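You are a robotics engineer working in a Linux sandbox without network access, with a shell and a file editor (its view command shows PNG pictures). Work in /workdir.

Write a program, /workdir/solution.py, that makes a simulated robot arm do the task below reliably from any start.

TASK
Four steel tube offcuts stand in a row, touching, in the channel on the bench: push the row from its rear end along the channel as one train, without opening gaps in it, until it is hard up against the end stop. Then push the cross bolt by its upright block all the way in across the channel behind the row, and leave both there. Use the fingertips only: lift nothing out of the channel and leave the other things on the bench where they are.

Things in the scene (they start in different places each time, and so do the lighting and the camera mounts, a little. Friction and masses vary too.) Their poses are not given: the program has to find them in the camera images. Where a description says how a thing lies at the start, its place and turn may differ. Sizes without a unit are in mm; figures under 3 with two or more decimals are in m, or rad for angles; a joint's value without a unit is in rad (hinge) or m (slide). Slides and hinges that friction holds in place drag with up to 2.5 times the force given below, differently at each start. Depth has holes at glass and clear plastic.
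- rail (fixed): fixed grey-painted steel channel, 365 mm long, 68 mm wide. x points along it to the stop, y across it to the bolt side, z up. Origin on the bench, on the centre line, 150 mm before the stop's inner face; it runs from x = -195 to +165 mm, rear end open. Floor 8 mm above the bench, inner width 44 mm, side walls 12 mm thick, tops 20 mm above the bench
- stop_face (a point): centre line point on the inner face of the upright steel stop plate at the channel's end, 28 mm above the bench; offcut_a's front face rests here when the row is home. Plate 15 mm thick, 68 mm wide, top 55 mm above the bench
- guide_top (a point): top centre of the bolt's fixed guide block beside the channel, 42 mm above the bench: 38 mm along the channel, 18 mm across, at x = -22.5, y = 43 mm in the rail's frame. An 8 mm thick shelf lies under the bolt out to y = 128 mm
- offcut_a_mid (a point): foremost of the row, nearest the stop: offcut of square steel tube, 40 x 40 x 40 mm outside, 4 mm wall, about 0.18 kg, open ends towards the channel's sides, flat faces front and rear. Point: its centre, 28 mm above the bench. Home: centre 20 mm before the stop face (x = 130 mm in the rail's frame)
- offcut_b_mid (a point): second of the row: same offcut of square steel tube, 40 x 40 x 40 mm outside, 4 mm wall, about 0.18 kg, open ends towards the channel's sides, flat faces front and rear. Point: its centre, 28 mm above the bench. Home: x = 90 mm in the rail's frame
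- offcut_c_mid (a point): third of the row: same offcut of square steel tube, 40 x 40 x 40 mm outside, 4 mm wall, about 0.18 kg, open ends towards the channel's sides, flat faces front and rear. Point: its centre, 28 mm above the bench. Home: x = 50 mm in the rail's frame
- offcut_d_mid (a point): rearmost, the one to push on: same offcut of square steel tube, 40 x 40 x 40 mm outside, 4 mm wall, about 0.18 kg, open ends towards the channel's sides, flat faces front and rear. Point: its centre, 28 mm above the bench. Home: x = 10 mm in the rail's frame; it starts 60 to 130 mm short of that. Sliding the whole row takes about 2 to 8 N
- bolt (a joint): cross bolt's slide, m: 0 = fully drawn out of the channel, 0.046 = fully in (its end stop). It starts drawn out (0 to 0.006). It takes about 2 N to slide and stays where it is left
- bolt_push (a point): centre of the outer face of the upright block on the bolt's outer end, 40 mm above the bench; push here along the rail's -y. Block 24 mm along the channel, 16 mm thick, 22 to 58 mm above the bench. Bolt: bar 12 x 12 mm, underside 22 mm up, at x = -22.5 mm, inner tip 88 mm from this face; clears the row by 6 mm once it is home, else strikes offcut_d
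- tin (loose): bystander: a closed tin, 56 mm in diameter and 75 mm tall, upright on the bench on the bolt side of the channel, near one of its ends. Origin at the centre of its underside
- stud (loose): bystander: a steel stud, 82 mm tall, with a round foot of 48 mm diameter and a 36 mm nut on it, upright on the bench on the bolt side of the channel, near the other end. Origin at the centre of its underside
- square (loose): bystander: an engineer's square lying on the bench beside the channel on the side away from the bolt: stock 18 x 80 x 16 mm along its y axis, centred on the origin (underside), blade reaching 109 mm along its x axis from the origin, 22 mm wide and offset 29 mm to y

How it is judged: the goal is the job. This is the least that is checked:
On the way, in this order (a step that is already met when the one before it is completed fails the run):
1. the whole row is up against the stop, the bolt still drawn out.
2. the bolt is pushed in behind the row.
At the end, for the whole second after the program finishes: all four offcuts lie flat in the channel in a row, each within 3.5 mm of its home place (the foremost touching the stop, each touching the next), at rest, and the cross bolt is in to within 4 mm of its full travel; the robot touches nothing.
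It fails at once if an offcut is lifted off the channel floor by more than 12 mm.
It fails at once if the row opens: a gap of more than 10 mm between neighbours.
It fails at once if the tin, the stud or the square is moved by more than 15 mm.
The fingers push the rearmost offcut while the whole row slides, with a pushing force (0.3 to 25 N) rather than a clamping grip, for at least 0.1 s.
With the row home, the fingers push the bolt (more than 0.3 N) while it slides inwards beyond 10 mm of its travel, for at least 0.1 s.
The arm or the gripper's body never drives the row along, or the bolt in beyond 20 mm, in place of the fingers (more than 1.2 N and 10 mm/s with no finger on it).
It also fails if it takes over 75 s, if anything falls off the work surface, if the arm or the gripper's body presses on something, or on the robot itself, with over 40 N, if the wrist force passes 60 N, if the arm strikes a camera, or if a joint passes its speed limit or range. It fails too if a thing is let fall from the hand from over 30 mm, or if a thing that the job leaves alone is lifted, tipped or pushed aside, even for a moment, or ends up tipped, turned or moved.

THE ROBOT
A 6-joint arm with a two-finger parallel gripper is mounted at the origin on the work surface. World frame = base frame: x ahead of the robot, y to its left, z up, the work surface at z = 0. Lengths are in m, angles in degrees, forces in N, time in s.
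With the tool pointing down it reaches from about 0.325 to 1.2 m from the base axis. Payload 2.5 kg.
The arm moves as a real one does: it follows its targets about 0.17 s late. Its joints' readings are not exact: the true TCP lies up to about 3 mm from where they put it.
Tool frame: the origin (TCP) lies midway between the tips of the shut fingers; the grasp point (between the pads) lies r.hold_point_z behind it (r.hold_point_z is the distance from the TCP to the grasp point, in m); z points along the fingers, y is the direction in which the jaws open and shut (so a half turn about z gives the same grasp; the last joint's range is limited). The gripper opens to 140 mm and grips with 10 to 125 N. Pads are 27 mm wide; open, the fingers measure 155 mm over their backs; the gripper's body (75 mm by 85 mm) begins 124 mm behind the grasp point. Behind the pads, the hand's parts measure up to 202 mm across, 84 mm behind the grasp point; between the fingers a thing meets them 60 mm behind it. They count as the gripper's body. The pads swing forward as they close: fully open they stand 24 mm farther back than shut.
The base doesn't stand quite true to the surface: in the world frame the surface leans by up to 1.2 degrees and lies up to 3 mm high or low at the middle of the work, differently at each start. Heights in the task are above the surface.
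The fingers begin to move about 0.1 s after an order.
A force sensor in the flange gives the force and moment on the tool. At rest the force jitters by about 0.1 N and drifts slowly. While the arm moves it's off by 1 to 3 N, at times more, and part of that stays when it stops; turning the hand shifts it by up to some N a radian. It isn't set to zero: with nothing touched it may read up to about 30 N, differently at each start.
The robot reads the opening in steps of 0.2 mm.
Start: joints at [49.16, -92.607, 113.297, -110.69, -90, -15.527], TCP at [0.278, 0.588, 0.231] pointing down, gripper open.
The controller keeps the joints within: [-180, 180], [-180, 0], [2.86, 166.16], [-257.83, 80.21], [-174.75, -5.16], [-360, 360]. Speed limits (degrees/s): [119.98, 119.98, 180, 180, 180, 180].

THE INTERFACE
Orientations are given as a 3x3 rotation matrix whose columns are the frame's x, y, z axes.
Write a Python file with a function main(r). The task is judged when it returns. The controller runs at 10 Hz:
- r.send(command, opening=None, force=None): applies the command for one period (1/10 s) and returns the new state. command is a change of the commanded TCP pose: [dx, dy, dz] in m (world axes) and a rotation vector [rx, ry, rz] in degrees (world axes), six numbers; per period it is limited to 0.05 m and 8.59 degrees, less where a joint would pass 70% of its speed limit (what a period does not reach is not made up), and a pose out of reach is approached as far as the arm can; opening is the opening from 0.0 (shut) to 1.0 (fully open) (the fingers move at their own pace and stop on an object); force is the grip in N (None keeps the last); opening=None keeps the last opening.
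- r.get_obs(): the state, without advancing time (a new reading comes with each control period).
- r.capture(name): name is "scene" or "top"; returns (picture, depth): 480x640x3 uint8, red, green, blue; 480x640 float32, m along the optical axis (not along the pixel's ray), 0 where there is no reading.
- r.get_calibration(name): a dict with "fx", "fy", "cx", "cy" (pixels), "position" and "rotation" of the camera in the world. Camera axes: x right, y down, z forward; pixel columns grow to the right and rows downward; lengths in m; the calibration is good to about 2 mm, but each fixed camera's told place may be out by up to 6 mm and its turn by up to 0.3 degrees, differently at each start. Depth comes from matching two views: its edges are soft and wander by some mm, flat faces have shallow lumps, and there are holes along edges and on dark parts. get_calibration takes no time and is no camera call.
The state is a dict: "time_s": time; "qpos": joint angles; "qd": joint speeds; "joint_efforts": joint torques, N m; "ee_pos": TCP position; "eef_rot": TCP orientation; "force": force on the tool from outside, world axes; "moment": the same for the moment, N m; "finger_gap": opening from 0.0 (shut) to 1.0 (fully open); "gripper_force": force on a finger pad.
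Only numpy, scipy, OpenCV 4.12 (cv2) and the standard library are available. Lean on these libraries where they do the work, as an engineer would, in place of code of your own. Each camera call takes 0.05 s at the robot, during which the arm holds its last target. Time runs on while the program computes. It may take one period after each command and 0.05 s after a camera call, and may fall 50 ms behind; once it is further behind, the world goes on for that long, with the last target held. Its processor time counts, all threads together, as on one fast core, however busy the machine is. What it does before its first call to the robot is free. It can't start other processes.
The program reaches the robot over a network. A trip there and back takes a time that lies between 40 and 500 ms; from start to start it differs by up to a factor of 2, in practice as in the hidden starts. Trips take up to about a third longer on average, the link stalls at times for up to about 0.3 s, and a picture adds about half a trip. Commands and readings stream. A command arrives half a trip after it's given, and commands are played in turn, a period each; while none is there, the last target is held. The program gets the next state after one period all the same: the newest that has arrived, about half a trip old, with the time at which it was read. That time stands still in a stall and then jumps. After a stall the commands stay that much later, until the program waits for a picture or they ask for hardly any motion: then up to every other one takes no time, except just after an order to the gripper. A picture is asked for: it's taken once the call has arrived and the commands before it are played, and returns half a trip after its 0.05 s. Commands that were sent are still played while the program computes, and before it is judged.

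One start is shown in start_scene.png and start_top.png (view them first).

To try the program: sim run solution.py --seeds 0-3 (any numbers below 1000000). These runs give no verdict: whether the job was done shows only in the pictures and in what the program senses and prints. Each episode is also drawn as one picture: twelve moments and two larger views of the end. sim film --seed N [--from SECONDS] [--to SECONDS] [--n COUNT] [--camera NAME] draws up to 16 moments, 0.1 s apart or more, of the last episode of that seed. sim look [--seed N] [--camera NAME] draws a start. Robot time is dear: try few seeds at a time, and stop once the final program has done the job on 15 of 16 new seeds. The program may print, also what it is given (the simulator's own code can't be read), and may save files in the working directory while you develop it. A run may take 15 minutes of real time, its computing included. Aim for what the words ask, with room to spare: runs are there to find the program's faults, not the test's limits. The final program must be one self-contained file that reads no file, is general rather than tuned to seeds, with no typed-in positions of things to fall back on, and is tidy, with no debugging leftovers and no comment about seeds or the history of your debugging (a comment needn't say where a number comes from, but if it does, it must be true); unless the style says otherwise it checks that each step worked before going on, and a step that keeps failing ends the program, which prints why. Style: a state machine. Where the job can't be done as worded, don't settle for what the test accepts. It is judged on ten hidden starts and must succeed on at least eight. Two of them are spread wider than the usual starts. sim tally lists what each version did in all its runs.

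View /workdir/start_scene.png

View /workdir/start_top.png

```bash
cd /workdir; ls -la; sim --help; sim run --help; nproc
```

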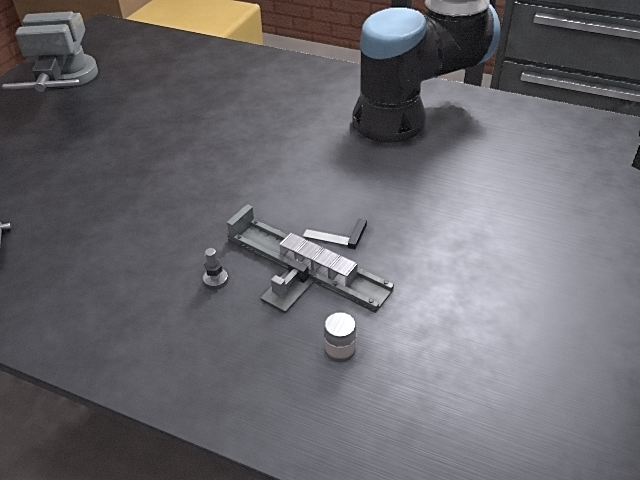

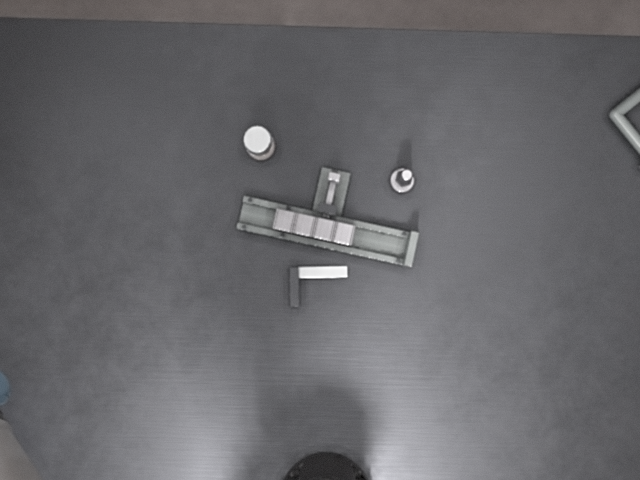

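```text
total 740
drwxr-xr-x  3 agent agent   4096 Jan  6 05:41 .
drwxr-xr-x 23 root  root    4096 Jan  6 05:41 ..
drwxr-xr-x  2 agent agent   4096 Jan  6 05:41 pics
-rw-r--r--  1 agent agent 394542 Jan  1  1970 start_scene.png
-rw-r--r--  1 agent agent 344141 Jan  1  1970 start_top.png
usage: sim [-h] {run,look,film,tally} ...

positional arguments:
  {run,look,film,tally}

options:
  -h, --help            show this help message and exit
usage: sim run [-h] [--seeds SEEDS] [--film] program

positional arguments:
  program

options:
  -h, --help     show this help message and exit
  --seeds SEEDS
  --film
4
```

```bash
cd /workdir; mkdir -p data; cat > grab.py <<'E'
import numpy as np, pickle, time
def main(r):
    d={'obs':r.get_obs()}
    for n in ('top','scene'):
        d[n]=[r.capture(n) for _ in range(3)]
        d[n+'_cal']=r.get_calibration(n)
    print(r.hold_point_z, r.get_obs(), d['top_cal'], d['scene_cal'])
    pickle.dump(d,open('data/%.5f.pkl'%abs(d['top_cal']['position'][0]),'wb'))
E
sim run grab.py --seeds 0-7; ls data pics; sim look --help; sim film --help
```

```text
seed 0: ran (3.56 s)
  peaks (forces smoothed over 0.04 s; joint_speed as a share of its limit): {'wrist_N': 0.03, 'joint_speed': 0.0}
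  printed:
    0.0188 {'time_s': 2.1417, 'qpos': array([  49.15960878,  -92.607215  ,  113.29671007, -110.68988589,
            -90.00045692,  -15.52724213]), 'qd': array([-0.05786395,  0.01280477,  0.02875267,  0.00062858,  0.01350628,
           -0.04640586]), 'joint_efforts': array([-4.34969372e-02, -4.12814531e+01, -4.44669725e+01, -4.23011364e+00,
           -7.45827795e-03,  2.09429485e-03]), 'ee_pos': array([0.27793233, 0.58759851, 0.23121407]), 'eef_rot': array([[ 4.27565334e-01,  9.03984449e-01,  1.04938776e-05],
           [ 9.03984449e-01, -4.27565334e-01, -5.46662266e-08],
           [ 4.43740087e-06,  9.50967555e-06, -1.00000000e+00]]), 'force': array([  8.25162737,  14.93216508, -24.72534896]), 'moment': array([ 0.35501819, -0.45982094, -0.14567106]), 'gripper_force': 0.0, 'finger_gap': 1.0000571428571428} {'fx': 578.7072536425882, 'fy': 578.7072536425882, 'cx': 329.6898420241999, 'cy': 249.2550836774341, 'position': array([ 0.43877113, -0.00831778,  1.21174993]), 'rotation': array([[ 0.0111094 , -0.9977124 ,  0.06668237],
           [-0.99986558, -0.01027968,  0.01277312],
           [-0.01205843, -0.06681531, -0.99769249]])} {'fx': 635.8530243133487, 'fy': 635.8530243133487, 'cx': 320.2552114174036, 'cy': 237.36946050342118, 'position': array([1.36087486, 0.36313503, 0.94057736]), 'rotation': array([[-0.40388043,  0.62782993, -0.66536469],
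           [ 0.91463744,  0.2913269 , -0.28029803],
           [ 0.01785914, -0.72177435, -0.691898  ]])}
seed 1: ran (4.66 s)
  peaks (forces smoothed over 0.04 s; joint_speed as a share of its limit): {'wrist_N': 0.03, 'joint_speed': 0.0}
  printed:
    0.0188 {'time_s': 3.2, 'qpos': array([  49.15961941,  -92.60729987,  113.29671547, -110.68974516,
            -90.00024808,  -15.5271014 ]), 'qd': array([-0.04025506, -0.01443535,  0.01278336,  0.02233372, -0.03652093,
            0.02985011]), 'joint_efforts': array([-8.78663074e-01, -3.96816808e+01, -4.48290383e+01, -4.27700232e+00,
           -3.29603779e-02,  3.46990310e-03]), 'ee_pos': array([0.27793057, 0.58759865, 0.23121464]), 'eef_rot': array([[ 4.27567387e-01,  9.03983479e-01,  7.03706322e-06],
           [ 9.03983479e-01, -4.27567387e-01,  1.51999602e-06],
           [ 4.38287002e-06,  5.71148817e-06, -1.00000000e+00]]), 'force': array([  2.08814757, -14.23130709,  -6.24553266]), 'moment': array([-0.14494494,  0.0653068 , -0.16709101]), 'gripper_force': 0.0, 'finger_gap': 1.0000571428571428} {'fx': 578.7072536425882, 'fy': 578.7072536425882, 'cx': 329.6898420241999, 'cy': 249.2550836774341, 'position': array([0.45743785, 0.02715234, 1.19206057]), 'rotation': array([[ 0.01474903, -0.99847637,  0.05317326],
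           [-0.99955607, -0.01610001, -0.02506903],
           [ 0.02588692, -0.05277991, -0.99827058]])} {'fx': 635.8530243133487, 'fy': 635.8530243133487, 'cx': 320.2552114174036, 'cy': 237.36946050342118, 'position': array([1.36005978, 0.39535099, 0.92025546]), 'rotation': array([[-0.42285547,  0.63108128, -0.65033043],
           [ 0.90615594,  0.28762283, -0.31008793],
           [-0.00864081, -0.72042315, -0.69348094]])}
seed 2: ran (4.2 s)
  peaks (forces smoothed over 0.04 s; joint_speed as a share of its limit): {'wrist_N': 0.05, 'joint_speed': 0.0}
  printed:
    0.0188 {'time_s': 2.75, 'qpos': array([  49.15977807,  -92.60718691,  113.29657209, -110.68987261,
            -90.00011799,  -15.5271461 ]), 'qd': array([-0.01084056,  0.00268612,  0.08434799,  0.02399824,  0.06431141,
            0.00542946]), 'joint_efforts': array([ 1.48681350e-01, -4.16398881e+01, -4.44012028e+01, -4.22126826e+00,
           -1.04719621e-02,  3.96138022e-03]), 'ee_pos': array([0.27792983, 0.5876017 , 0.23121531]), 'eef_rot': array([[ 4.27564179e-01,  9.03984996e-01,  7.12120153e-06],
           [ 9.03984996e-01, -4.27564179e-01,  5.08929298e-06],
           [ 7.64541517e-06,  4.26145997e-06, -1.00000000e+00]]), 'force': array([ -0.452442  ,  -5.21500645, -21.28495602]), 'moment': array([ 0.21401665,  0.26427954, -0.08375879]), 'gripper_force': 0.0, 'finger_gap': 1.0000571428571428} {'fx': 578.7072536425882, 'fy': 578.7072536425882, 'cx': 329.6898420241999, 'cy': 249.2550836774341, 'position': array([ 0.43132062, -0.01934946,  1.19112777]), 'rotation': array([[ 2.49146199e-03, -9.97821933e-01,  6.59179925e-02],
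           [-9.99001602e-01,  4.56711554e-04,  4.46720419e-02],
           [-4.46048487e-02, -6.59634788e-02, -9.96824572e-01]])} {'fx': 635.8530243133487, 'fy': 635.8530243133487, 'cx': 320.2552114174036, 'cy': 237.36946050342118, 'position': array([1.32978036, 0.38688217, 0.93633683]), 'rotation': array([[-0.4339162 ,  0.62111685, -0.65263358],
           [ 0.90057194,  0.3200876 , -0.29413281],
           [ 0.02620907, -0.71537248, -0.6982516 ]])}
seed 3: ran (4.18 s)
  peaks (forces smoothed over 0.04 s; joint_speed as a share of its limit): {'wrist_N': 0.03, 'joint_speed': 0.0}
  printed:
    0.0188 {'time_s': 2.7083, 'qpos': array([  49.1598046 ,  -92.6071953 ,  113.29684168, -110.68985329,
            -90.00023831,  -15.52698329]), 'qd': array([ 0.00765676,  0.09191207,  0.00795527, -0.02487558, -0.00809037,
            0.09037691]), 'joint_efforts': array([ 1.01995678e+00, -4.20034952e+01, -4.43021665e+01, -4.21450127e+00,
            3.50333395e-02, -7.19858608e-03]), 'ee_pos': array([0.27792832, 0.58759924, 0.23121228]), 'eef_rot': array([[ 4.27566329e-01,  9.03983979e-01,  5.50819148e-06],
           [ 9.03983979e-01, -4.27566329e-01,  1.18989942e-08],
           [ 2.36587371e-06,  4.97422924e-06, -1.00000000e+00]]), 'force': array([6.90481625, 0.14823103, 1.10468084]), 'moment': array([ 0.0023774 , -0.08246485, -0.04278503]), 'gripper_force': 0.0, 'finger_gap': 1.0000571428571428} {'fx': 578.7072536425882, 'fy': 578.7072536425882, 'cx': 329.6898420241999, 'cy': 249.2550836774341, 'position': array([ 0.44014783, -0.01336937,  1.22149458]), 'rotation': array([[ 0.01511143, -0.99879812,  0.04662574],
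           [-0.9998243 , -0.01457683,  0.01178454],
           [-0.01109072, -0.04679563, -0.99884291]])} {'fx': 635.8530243133487, 'fy': 635.8530243133487, 'cx': 320.2552114174036, 'cy': 237.36946050342118, 'position': array([1.33146194, 0.39421692, 0.94570306]), 'rotation': array([[-0.43620082,  0.62796421, -0.64450741],
           [ 0.89982085,  0.29869481, -0.31796832],
           [-0.0071617 , -0.71863925, -0.6953462 ]])}
seed 4: ran (3.8 s)
  peaks (forces smoothed over 0.04 s; joint_speed as a share of its limit): {'wrist_N': 0.03, 'joint_speed': 0.0}
  printed:
    0.0188 {'time_s': 2.3917, 'qpos': array([  49.15975814,  -92.60711886,  113.29666971, -110.68978355,
            -90.00015683,  -15.52706576]), 'qd': array([ 0.00211889,  0.00508866,  0.0159635 , -0.01132009,  0.01703106,
           -0.04569993]), 'joint_efforts': array([-6.41661206e-01, -3.98023784e+01, -4.48235659e+01, -4.28188389e+00,
           -6.74434843e-03,  1.06426502e-02]), 'ee_pos': array([0.27792927, 0.58760034, 0.23121327]), 'eef_rot': array([[ 4.27565761e-01,  9.03984248e-01,  4.72685857e-06],
           [ 9.03984248e-01, -4.27565761e-01,  1.28266433e-06],
           [ 3.18055123e-06,  3.72458234e-06, -1.00000000e+00]]), 'force': array([-17.87554491,  -1.65413271,  -5.31787698]), 'moment': array([ 0.00951075,  0.55828395, -0.20786424]), 'gripper_force': 0.0, 'finger_gap': 1.0000571428571428} {'fx': 578.7072536425882, 'fy': 578.7072536425882, 'cx': 329.6898420241999, 'cy': 249.2550836774341, 'position': array([4.68698538e-01, 9.66068374e-04, 1.21852880e+00]), 'rotation': array([[-0.0273181 , -0.99817891,  0.05378274],
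           [-0.99962534,  0.02718683, -0.00317102],
           [ 0.00170307, -0.05384922, -0.99854763]])} {'fx': 635.8530243133487, 'fy': 635.8530243133487, 'cx': 320.2552114174036, 'cy': 237.36946050342118, 'position': array([1.38438007, 0.39350989, 0.91522815]), 'rotation': array([[-0.41713884,  0.58434487, -0.69608639],
           [ 0.90867144,  0.28302207, -0.30694418],
           [ 0.01764655, -0.76055216, -0.64903699]])}
seed 5: ran (4.81 s)
  peaks (forces smoothed over 0.04 s; joint_speed as a share of its limit): {'wrist_N': 0.04, 'joint_speed': 0.0}
  printed:
    0.0188 {'time_s': 3.3417, 'qpos': array([  49.15967128,  -92.60732144,  113.296609  , -110.68981219,
            -90.00014756,  -15.52733685]), 'qd': array([ 0.00389801, -0.0110095 ,  0.01187425, -0.01513859,  0.01341324,
            0.04583567]), 'joint_efforts': array([-5.35613697e-02, -4.16366554e+01, -4.43945081e+01, -4.22369365e+00,
           -1.40827801e-02,  5.36719879e-03]), 'ee_pos': array([0.2779305 , 0.58760041, 0.23121623]), 'eef_rot': array([[ 4.27562854e-01,  9.03985623e-01,  7.93632705e-06],
           [ 9.03985623e-01, -4.27562854e-01,  5.24292602e-06],
           [ 8.13280839e-06,  4.93264513e-06, -1.00000000e+00]]), 'force': array([  3.02606629, -17.62518171,  -3.70439496]), 'moment': array([-1.04379841, -0.31576865,  0.73116166]), 'gripper_force': 0.0, 'finger_gap': 1.0000571428571428} {'fx': 578.7072536425882, 'fy': 578.7072536425882, 'cx': 329.6898420241999, 'cy': 249.2550836774341, 'position': array([ 0.44200391, -0.01609962,  1.22140939]), 'rotation': array([[-0.00691365, -0.99836929,  0.05666536],
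           [-0.99991335,  0.00753691,  0.0107926 ],
           [-0.01120208, -0.05658583, -0.99833489]])} {'fx': 635.8530243133487, 'fy': 635.8530243133487, 'cx': 320.2552114174036, 'cy': 237.36946050342118, 'position': array([1.37306395, 0.37873138, 0.93605677]), 'rotation': array([[-0.42803844,  0.61105074, -0.66588293],
           [ 0.90364419,  0.30119007, -0.304486  ],
           [ 0.01450093, -0.73205296, -0.68109338]])}
seed 6: ran (3.64 s)
  peaks (forces smoothed over 0.04 s; joint_speed as a share of its limit): {'wrist_N': 0.05, 'joint_speed': 0.0}
  printed:
    0.0188 {'time_s': 2.2333, 'qpos': array([  49.16000858,  -92.60706223,  113.29667774, -110.68974518,
            -90.00001371,  -15.52721496]), 'qd': array([-0.01366299, -0.05177645, -0.00170719, -0.0185521 ,  0.04025335,
            0.00499319]), 'joint_efforts': array([-7.63019415e-01, -4.00727369e+01, -4.47394200e+01, -4.27338990e+00,
           -3.95517206e-02, -5.15100574e-03]), 'ee_pos': array([0.27792584, 0.58760194, 0.23121248]), 'eef_rot': array([[ 4.27559455e-01,  9.03987230e-01,  1.66092873e-06],
           [ 9.03987230e-01, -4.27559455e-01,  1.55567557e-06],
           [ 2.11645663e-06,  8.36314563e-07, -1.00000000e+00]]), 'force': array([-7.62260806, 19.86619371,  2.12162393]), 'moment': array([0.51314858, 0.19094777, 0.0649678 ]), 'gripper_force': 0.0, 'finger_gap': 1.0000571428571428} {'fx': 578.7072536425882, 'fy': 578.7072536425882, 'cx': 329.6898420241999, 'cy': 249.2550836774341, 'position': array([0.45032759, 0.00565409, 1.19271645]), 'rotation': array([[ 0.01863656, -0.99737088,  0.07002866],
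           [-0.9997872 , -0.01920971, -0.00752005],
           [ 0.0088455 , -0.06987361, -0.99751663]])} {'fx': 635.8530243133487, 'fy': 635.8530243133487, 'cx': 320.2552114174036, 'cy': 237.36946050342118, 'position': array([1.37593673, 0.39829189, 0.93078489]), 'rotation': array([[-0.42714147,  0.60595809, -0.67109236],
           [ 0.90395015,  0.30309167, -0.30167792],
           [ 0.02059833, -0.73549319, -0.67721893]])}
seed 7: ran (4.88 s)
  peaks (forces smoothed over 0.04 s; joint_speed as a share of its limit): {'wrist_N': 0.03, 'joint_speed': 0.0}
  printed:
    0.0188 {'time_s': 3.4083, 'qpos': array([  49.15978594,  -92.60705737,  113.29698037, -110.6896204 ,
            -90.00049148,  -15.52707208]), 'qd': array([ 0.03964461, -0.0363536 ,  0.02012996,  0.03007642,  0.01160947,
           -0.00785228]), 'joint_efforts': array([ 4.58247093e-01, -4.20747688e+01, -4.42954093e+01, -4.22381583e+00,
           -6.32695368e-03,  5.25323166e-06]), 'ee_pos': array([0.27792794, 0.58759606, 0.23120871]), 'eef_rot': array([[ 4.27565222e-01,  9.03984502e-01,  3.03587199e-06],
           [ 9.03984502e-01, -4.27565222e-01, -9.60511049e-06],
           [-7.38483775e-06,  6.85119243e-06, -1.00000000e+00]]), 'force': array([  4.145735  , -13.61348045,   1.59643703]), 'moment': array([-0.2945843 , -0.08020838, -0.00868286]), 'gripper_force': 0.0, 'finger_gap': 1.0000571428571428} {'fx': 578.7072536425882, 'fy': 578.7072536425882, 'cx': 329.6898420241999, 'cy': 249.2550836774341, 'position': array([ 0.41132732, -0.01443418,  1.19977863]), 'rotation': array([[ 0.03004721, -0.99533294,  0.09170339],
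           [-0.99909364, -0.02713946,  0.03279245],
           [-0.03015062, -0.0926056 , -0.99524627]])} {'fx': 635.8530243133487, 'fy': 635.8530243133487, 'cx': 320.2552114174036, 'cy': 237.36946050342118, 'position': array([1.32710722, 0.36513832, 0.9243351 ]), 'rotation': array([[-0.40333324,  0.64386581, -0.65019929],
           [ 0.91502742,  0.27846209, -0.29186244],
           [-0.00686439, -0.712668  , -0.70146789]])}
8 run
data:
0.41133.pkl
0.43132.pkl
0.43877.pkl
0.44015.pkl
0.44200.pkl
0.45033.pkl
0.45744.pkl
0.46870.pkl

pics:
usage: sim look [-h] [--seed SEED] [--camera CAMERA]

options:
  -h, --help       show this help message and exit
  --seed SEED
  --camera CAMERA
usage: sim film [-h] [--seed SEED] [--from START] [--to STOP] [--n N]
                [--camera CAMERA]

options:
  -h, --help       show this help message and exit
  --seed SEED
  --from START
  --to STOP
  --n N
  --camera CAMERA
```

```bash
cd /workdir; cat > viz.py <<'E'
import numpy as np, pickle, glob, cv2
def cloud(d,c):
    v,u=np.mgrid[:480,:640]
    p=np.stack([(u-c['cx'])/c['fx']*d,(v-c['cy'])/c['fy']*d,d],-1)
    return p@c['rotation'].T+c['position']
rows=[]
for f in sorted(glob.glob('data/*.pkl')):
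    D=pickle.load(open(f,'rb')); row=[]
    for n in('top','scene'):
        im,d=D[n][0]; P=cloud(d,D[n+'_cal'])
        m=(d>0)&(abs(P[...,2])<.03)&(abs(P[...,0]-.6)<.3)&(abs(P[...,1])<.4)
        for t in(.01,.005,.004):
            q=P[m];k=np.linalg.lstsq(np.c_[q[:,:2],np.ones(len(q))],q[:,2],rcond=None)[0]
            h=P[...,2]-P[...,:2]@k[:2]-k[2]; m&=abs(h)<t
        print(f,n,k.round(4),round(k[2]+.6*k[0],4),h[m].std().round(4),(d-D[n][1][1])[m&(D[n][1][1]>0)].std())
        c=cv2.applyColorMap(np.clip((h+.005)/.07*255,0,255).astype('u1'),cv2.COLORMAP_TURBO);c[d==0]=0
        s=np.s_[90:340,170:490] if n=='top' else np.s_[140:390,160:480]
        row+=[im[s][...,::-1],c[s]]
    rows.append(np.hstack(row))
cv2.imwrite('a.png',np.vstack(rows[:4]));cv2.imwrite('b.png',np.vstack(rows[4:]))
E
python3 viz.py
```

View /workdir/a.png

View /workdir/b.png

```text
data/0.41133.pkl top [ 0.012   0.0155 -0.0057] 0.0015 0.002 0.0031635766
data/0.41133.pkl scene [ 0.0059  0.0183 -0.0001] 0.0035 0.0018 0.0034013228
data/0.43132.pkl top [0.0025 0.0156 0.0046] 0.0062 0.002 0.0030881304
data/0.43132.pkl scene [ 0.0012  0.0175 -0.0015] -0.0007 0.0019 0.003485742
data/0.43877.pkl top [-0.0041  0.0109  0.0044] 0.0019 0.002 0.0031526582
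data/0.43877.pkl scene [-0.003   0.0145  0.0097] 0.0079 0.0019 0.0034953847
data/0.44015.pkl top [ 0.0171  0.0015 -0.0087] 0.0016 0.002 0.0031977363
data/0.44015.pkl scene [ 0.0202  0.0046 -0.0159] -0.0038 0.0019 0.003536154
data/0.44200.pkl top [-0.0015  0.0169 -0.0055] -0.0064 0.002 0.00321589
data/0.44200.pkl scene [-0.0026  0.0137  0.0029] 0.0013 0.0019 0.0035900068
data/0.45033.pkl top [-0.0136  0.0003  0.0099] 0.0018 0.002 0.0031257607
data/0.45033.pkl scene [-0.0146  0.0044  0.0127] 0.0039 0.0019 0.0035259738
data/0.45744.pkl top [-0.0177  0.0036  0.0034] -0.0072 0.002 0.0031235798
data/0.45744.pkl scene [-0.0156  0.0002  0.0053] -0.0041 0.0019 0.003544827
data/0.46870.pkl top [-0.0137 -0.0021  0.0071] -0.0011 0.002 0.0031859155
data/0.46870.pkl scene [-0.0167 -0.0045  0.0201] 0.0101 0.0019 0.0035223488
```

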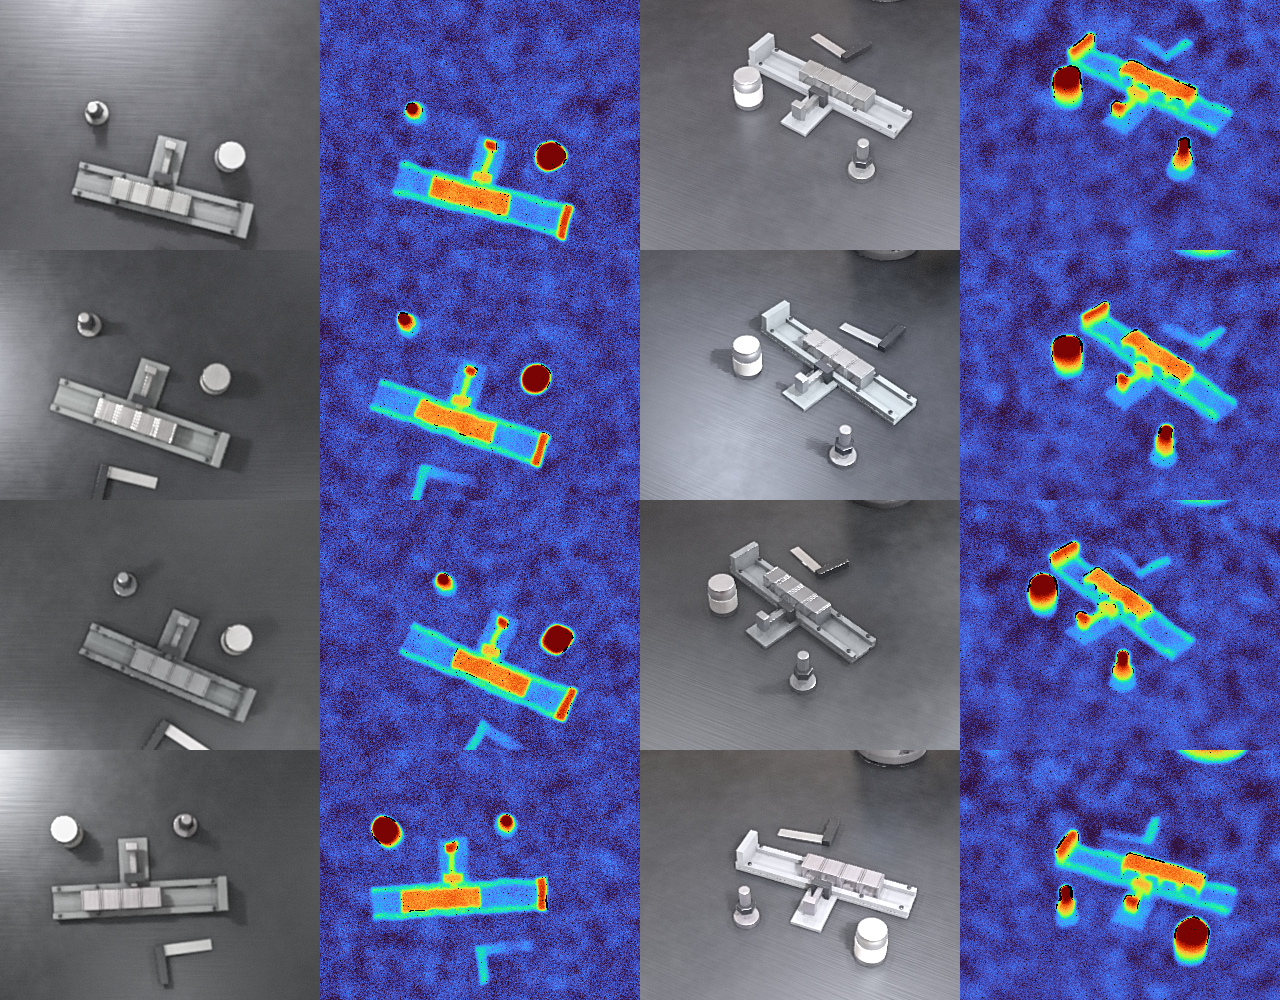

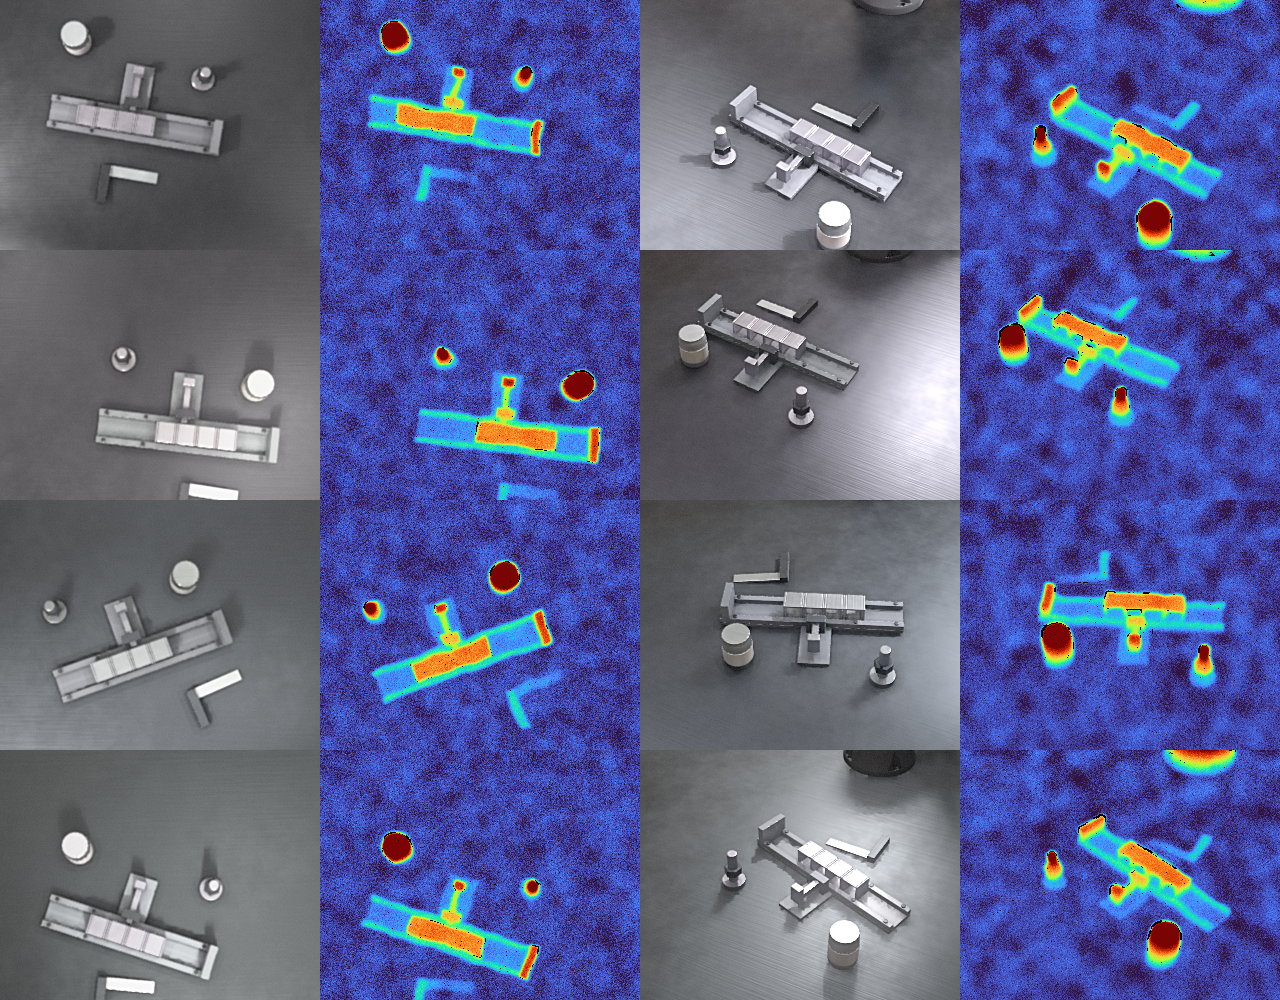

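```bash
cd /workdir; cat > vision.py <<'E'
from dataclasses import dataclass

import cv2
import numpy as np
from scipy.optimize import least_squares
from scipy.spatial.transform import Rotation

MM = 1e-3

# The fixture, in the rail's frame. A box is (x0, x1, y0, y1, z0, z1).
FIXED_BOXES = MM * np.array([
    [-195, 165, -34, 34, 0, 8],       # floor
    [-195, 165, -34, -22, 0, 20],     # side walls
    [-195, 165, 22, 34, 0, 20],
    [150, 165, -34, 34, 0, 55],       # stop plate
    [-41.5, -3.5, 34, 52, 0, 42],     # bolt guide
    [-52.5, 7.5, 34, 128, 0, 8],      # shelf
])
ROW_HOME_BOX = MM * np.array([-10, 150, -20, 20, 8, 48])
BOLT_OUT_BOXES = MM * np.array([
    [-28.5, -16.5, 30, 118, 22, 34],  # bar
    [-34.5, -10.5, 102, 118, 22, 58],  # upright block
])


def fixture_boxes(row_gap, bolt):
    """All boxes, with the row `row_gap` short of the stop and the bolt in by `bolt`."""
    return np.vstack([FIXED_BOXES,
                      ROW_HOME_BOX - row_gap * np.array([1, 1, 0, 0, 0, 0]),
                      BOLT_OUT_BOXES - bolt * np.array([0, 0, 1, 1, 0, 0])])


def box_distance(points, boxes):
    """Signed distance from each point to the nearest box."""
    p = points[:, None]
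    q = np.maximum(boxes[:, 0::2] - p, p - boxes[:, 1::2])
    return (np.linalg.norm(np.maximum(q, 0), axis=2) + np.minimum(q.max(axis=2), 0)).min(axis=1)


def point_cloud(r, camera, frames):
    """World points near bench level and within reach, from the mean of some depth frames."""
    depths = np.array([r.capture(camera)[1] for _ in range(frames)])
    cal = r.get_calibration(camera)
    readings = (depths > 0).sum(axis=0)
    v, u = np.nonzero(readings)
    z = depths.sum(axis=0)[v, u] / readings[v, u]
    rays = np.column_stack([(u - cal["cx"]) / cal["fx"], (v - cal["cy"]) / cal["fy"], np.ones(len(z))])
    points = (rays * z[:, None]) @ np.transpose(cal["rotation"]) + cal["position"]
    radius = np.hypot(points[:, 0], points[:, 1])
    return points[(radius > 0.2) & (radius < 1.2) & (points[:, 2] > -0.04) & (points[:, 2] < 0.12)]


def level(points):
    """The bench plane z = a x + b y + c, and the points with z as height above it."""
    design = np.column_stack([points[:, :2], np.ones(len(points))])
    sample, z = design[::10], points[::10, 2]
    plane = np.array([0, 0, np.median(z)])
    for band in MM * np.array([25, 10, 5, 4]):
        near = np.abs(z - sample @ plane) < band
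        plane = np.linalg.lstsq(sample[near], z[near], rcond=None)[0]
    return plane, np.column_stack([points[:, :2], points[:, 2] - design @ plane])


def to_rail(points, x, y, yaw):
    return (points - [x, y, 0]) @ Rotation.from_euler("z", yaw).as_matrix()


def search_fixture(points):
    """Rough (x, y, yaw, row gap, bolt), by matching a height template at every turn."""
    cell, half = 4 * MM, 54
    corner = points[:, :2].min(axis=0) - half * cell
    col, row = np.round((points[:, :2] - corner) / cell).astype(int).T
    heights = np.zeros((row.max() + half, col.max() + half), np.float32)
    np.maximum.at(heights, (row, col), points[:, 2].astype(np.float32))

    gy, gx = np.mgrid[-half:half + 1, -half:half + 1] * cell
    template = np.zeros(gx.shape, np.float32)
    for x0, x1, y0, y1, _, top in fixture_boxes(95 * MM, 0):
        inside = (gx >= x0) & (gx <= x1) & (gy >= y0) & (gy <= y1)
        template[inside] = np.maximum(template[inside], top)

    matches = []
    for degrees in range(0, 360, 4):
        turn = cv2.getRotationMatrix2D((half, half), -degrees, 1)
        turned = cv2.warpAffine(template, turn, template.shape)
        cost, _, place, _ = cv2.minMaxLoc(cv2.matchTemplate(heights, turned, cv2.TM_SQDIFF))
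        matches.append((cost, *(corner + (np.array(place) + half) * cell), np.radians(degrees)))
    return np.array([*min(matches)[1:], 95 * MM, 0])


def fit_fixture(points, guess):
    """Refine (x, y, yaw, row gap, bolt); also returns the share of points the model explains."""
    fit = np.array(guess, float)
    for scale in (6 * MM, 2 * MM):
        local = to_rail(points, *fit[:3])
        raised = local[:, 2] > 5 * MM
        over_base = box_distance(local[raised] * [1, 1, 0], FIXED_BOXES) < 2 * scale
        seen = points[raised][over_base]
        result = least_squares(lambda p: box_distance(to_rail(seen, *p[:3]), fixture_boxes(*p[3:])),
                               fit, loss="soft_l1", f_scale=scale, x_scale=[1, 1, 8, 1, 1], ftol=1e-4, max_nfev=25)
        fit = result.x
    return fit, np.mean(np.abs(result.fun) < 5 * MM)
E
cat > test_v.py <<'E'
from vision import *
import pickle,glob,time
class R:
    def __init__(s,D): s.D=D; s.i=0
    def capture(s,n): s.i+=1; return s.D[n][s.i%3]
    def get_calibration(s,n): return s.D[n+'_cal']
np.set_printoptions(suppress=True,precision=1)
L={'top':[],'scene':[]}
for f in sorted(glob.glob('data/*.pkl')):
    r=R(pickle.load(open(f,'rb')))
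    for n in L:
        t=time.process_time()
        pl,P=level(point_cloud(r,n,3))
        if n=='top': g=search_fixture(P); print('guess',g*[1e3,1e3,57.3,1e3,1e3])
        g,q=fit_fixture(P,g); print(n,g*[1e3,1e3,57.3,1e3,1e3],round(q,2),round(time.process_time()-t,2))
        L[n].append(to_rail(P,*g[:3]))
ims=[]
for n in L:
    P=np.vstack(L[n])*1e3; P=P[(abs(P[:,0])<230)&(P[:,1]>-60)&(P[:,1]<200)]; P=P[np.argsort(P[:,2])]
    im=np.zeros((520,920),'u1'); im[((200-P[:,1])*2).astype(int),((P[:,0]+230)*2).astype(int)]=np.clip((P[:,2]+5)/70*255,0,255)
    s=np.zeros((520,520),'u1');Q=P[(abs(P[:,0]+22.5)<5)&(P[:,2]<80)&(P[:,1]>-30)&(P[:,1]<140)]; s[(400-Q[:,2]*3).astype(int),((Q[:,1]+30)*3).astype(int)]=150
    ims.append(cv2.applyColorMap(np.hstack([im,s]),cv2.COLORMAP_TURBO))
cv2.imwrite('a.png',np.vstack(ims))
E
python3 test_v.py
```

View /workdir/a.png

```text
guess [ 797.3 -588.6  356.    95.     0. ]
top [ 793.8 -564.5  359.4   95.     0. ] 0.75 1.5
scene [ 834.5 -508.5  396.5  135.9    0. ] 0.93 0.8
guess [477.2  59.3 252.   95.    0. ]
top [478.8  63.  251.5  89.4   5.3] 0.99 2.07
scene [470.7  66.5 251.1  89.9   4.4] 0.94 1.44
guess [ 818.5 -611.2    4.    95.     0. ]
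top [ 801.1 -614.1   -0.3   41.8    8. ] 0.66 1.51
scene [ 826.8 -618.1   -2.2   77.4   14.9] 0.81 0.86
guess [ 814.  -616.2    4.    95.     0. ]
top [ 722.6 -603.2   -0.1   52.1   -1.7] 0.7 1.51
scene [ 750.6 -608.1    1.2  -22.9   -1.7] 0.75 0.82
guess [ 814.1 -627.6  356.    95.     0. ]
top [ 815.9 -630.3  355.8  116.8    0. ] 0.72 1.66
scene [ 818.8 -641.6  349.9  108.8    0. ] 0.72 1.01
guess [ 823.7 -616.3  356.    95.     0. ]
top [ 811.3 -637.2  340.6   55.2  -23.2] 0.78 1.9
scene [ 797.5 -641.7  333.6   42.9  -23.2] 0.86 0.9
guess [ 799.7 -565.1  120.    95.     0. ]
top [ 764.3 -564.4  129.7  115.3   12. ] 0.82 1.75
scene [ 762.3 -563.4  135.8  115.3   -5.2] 0.74 0.86
guess [ 784.1 -566.7  124.    95.     0. ]
top [ 761.7 -570.5  129.7  109.9   11.7] 0.8 1.95
scene [ 750.4 -566.4  139.9  109.9   15.8] 0.76 0.72
```

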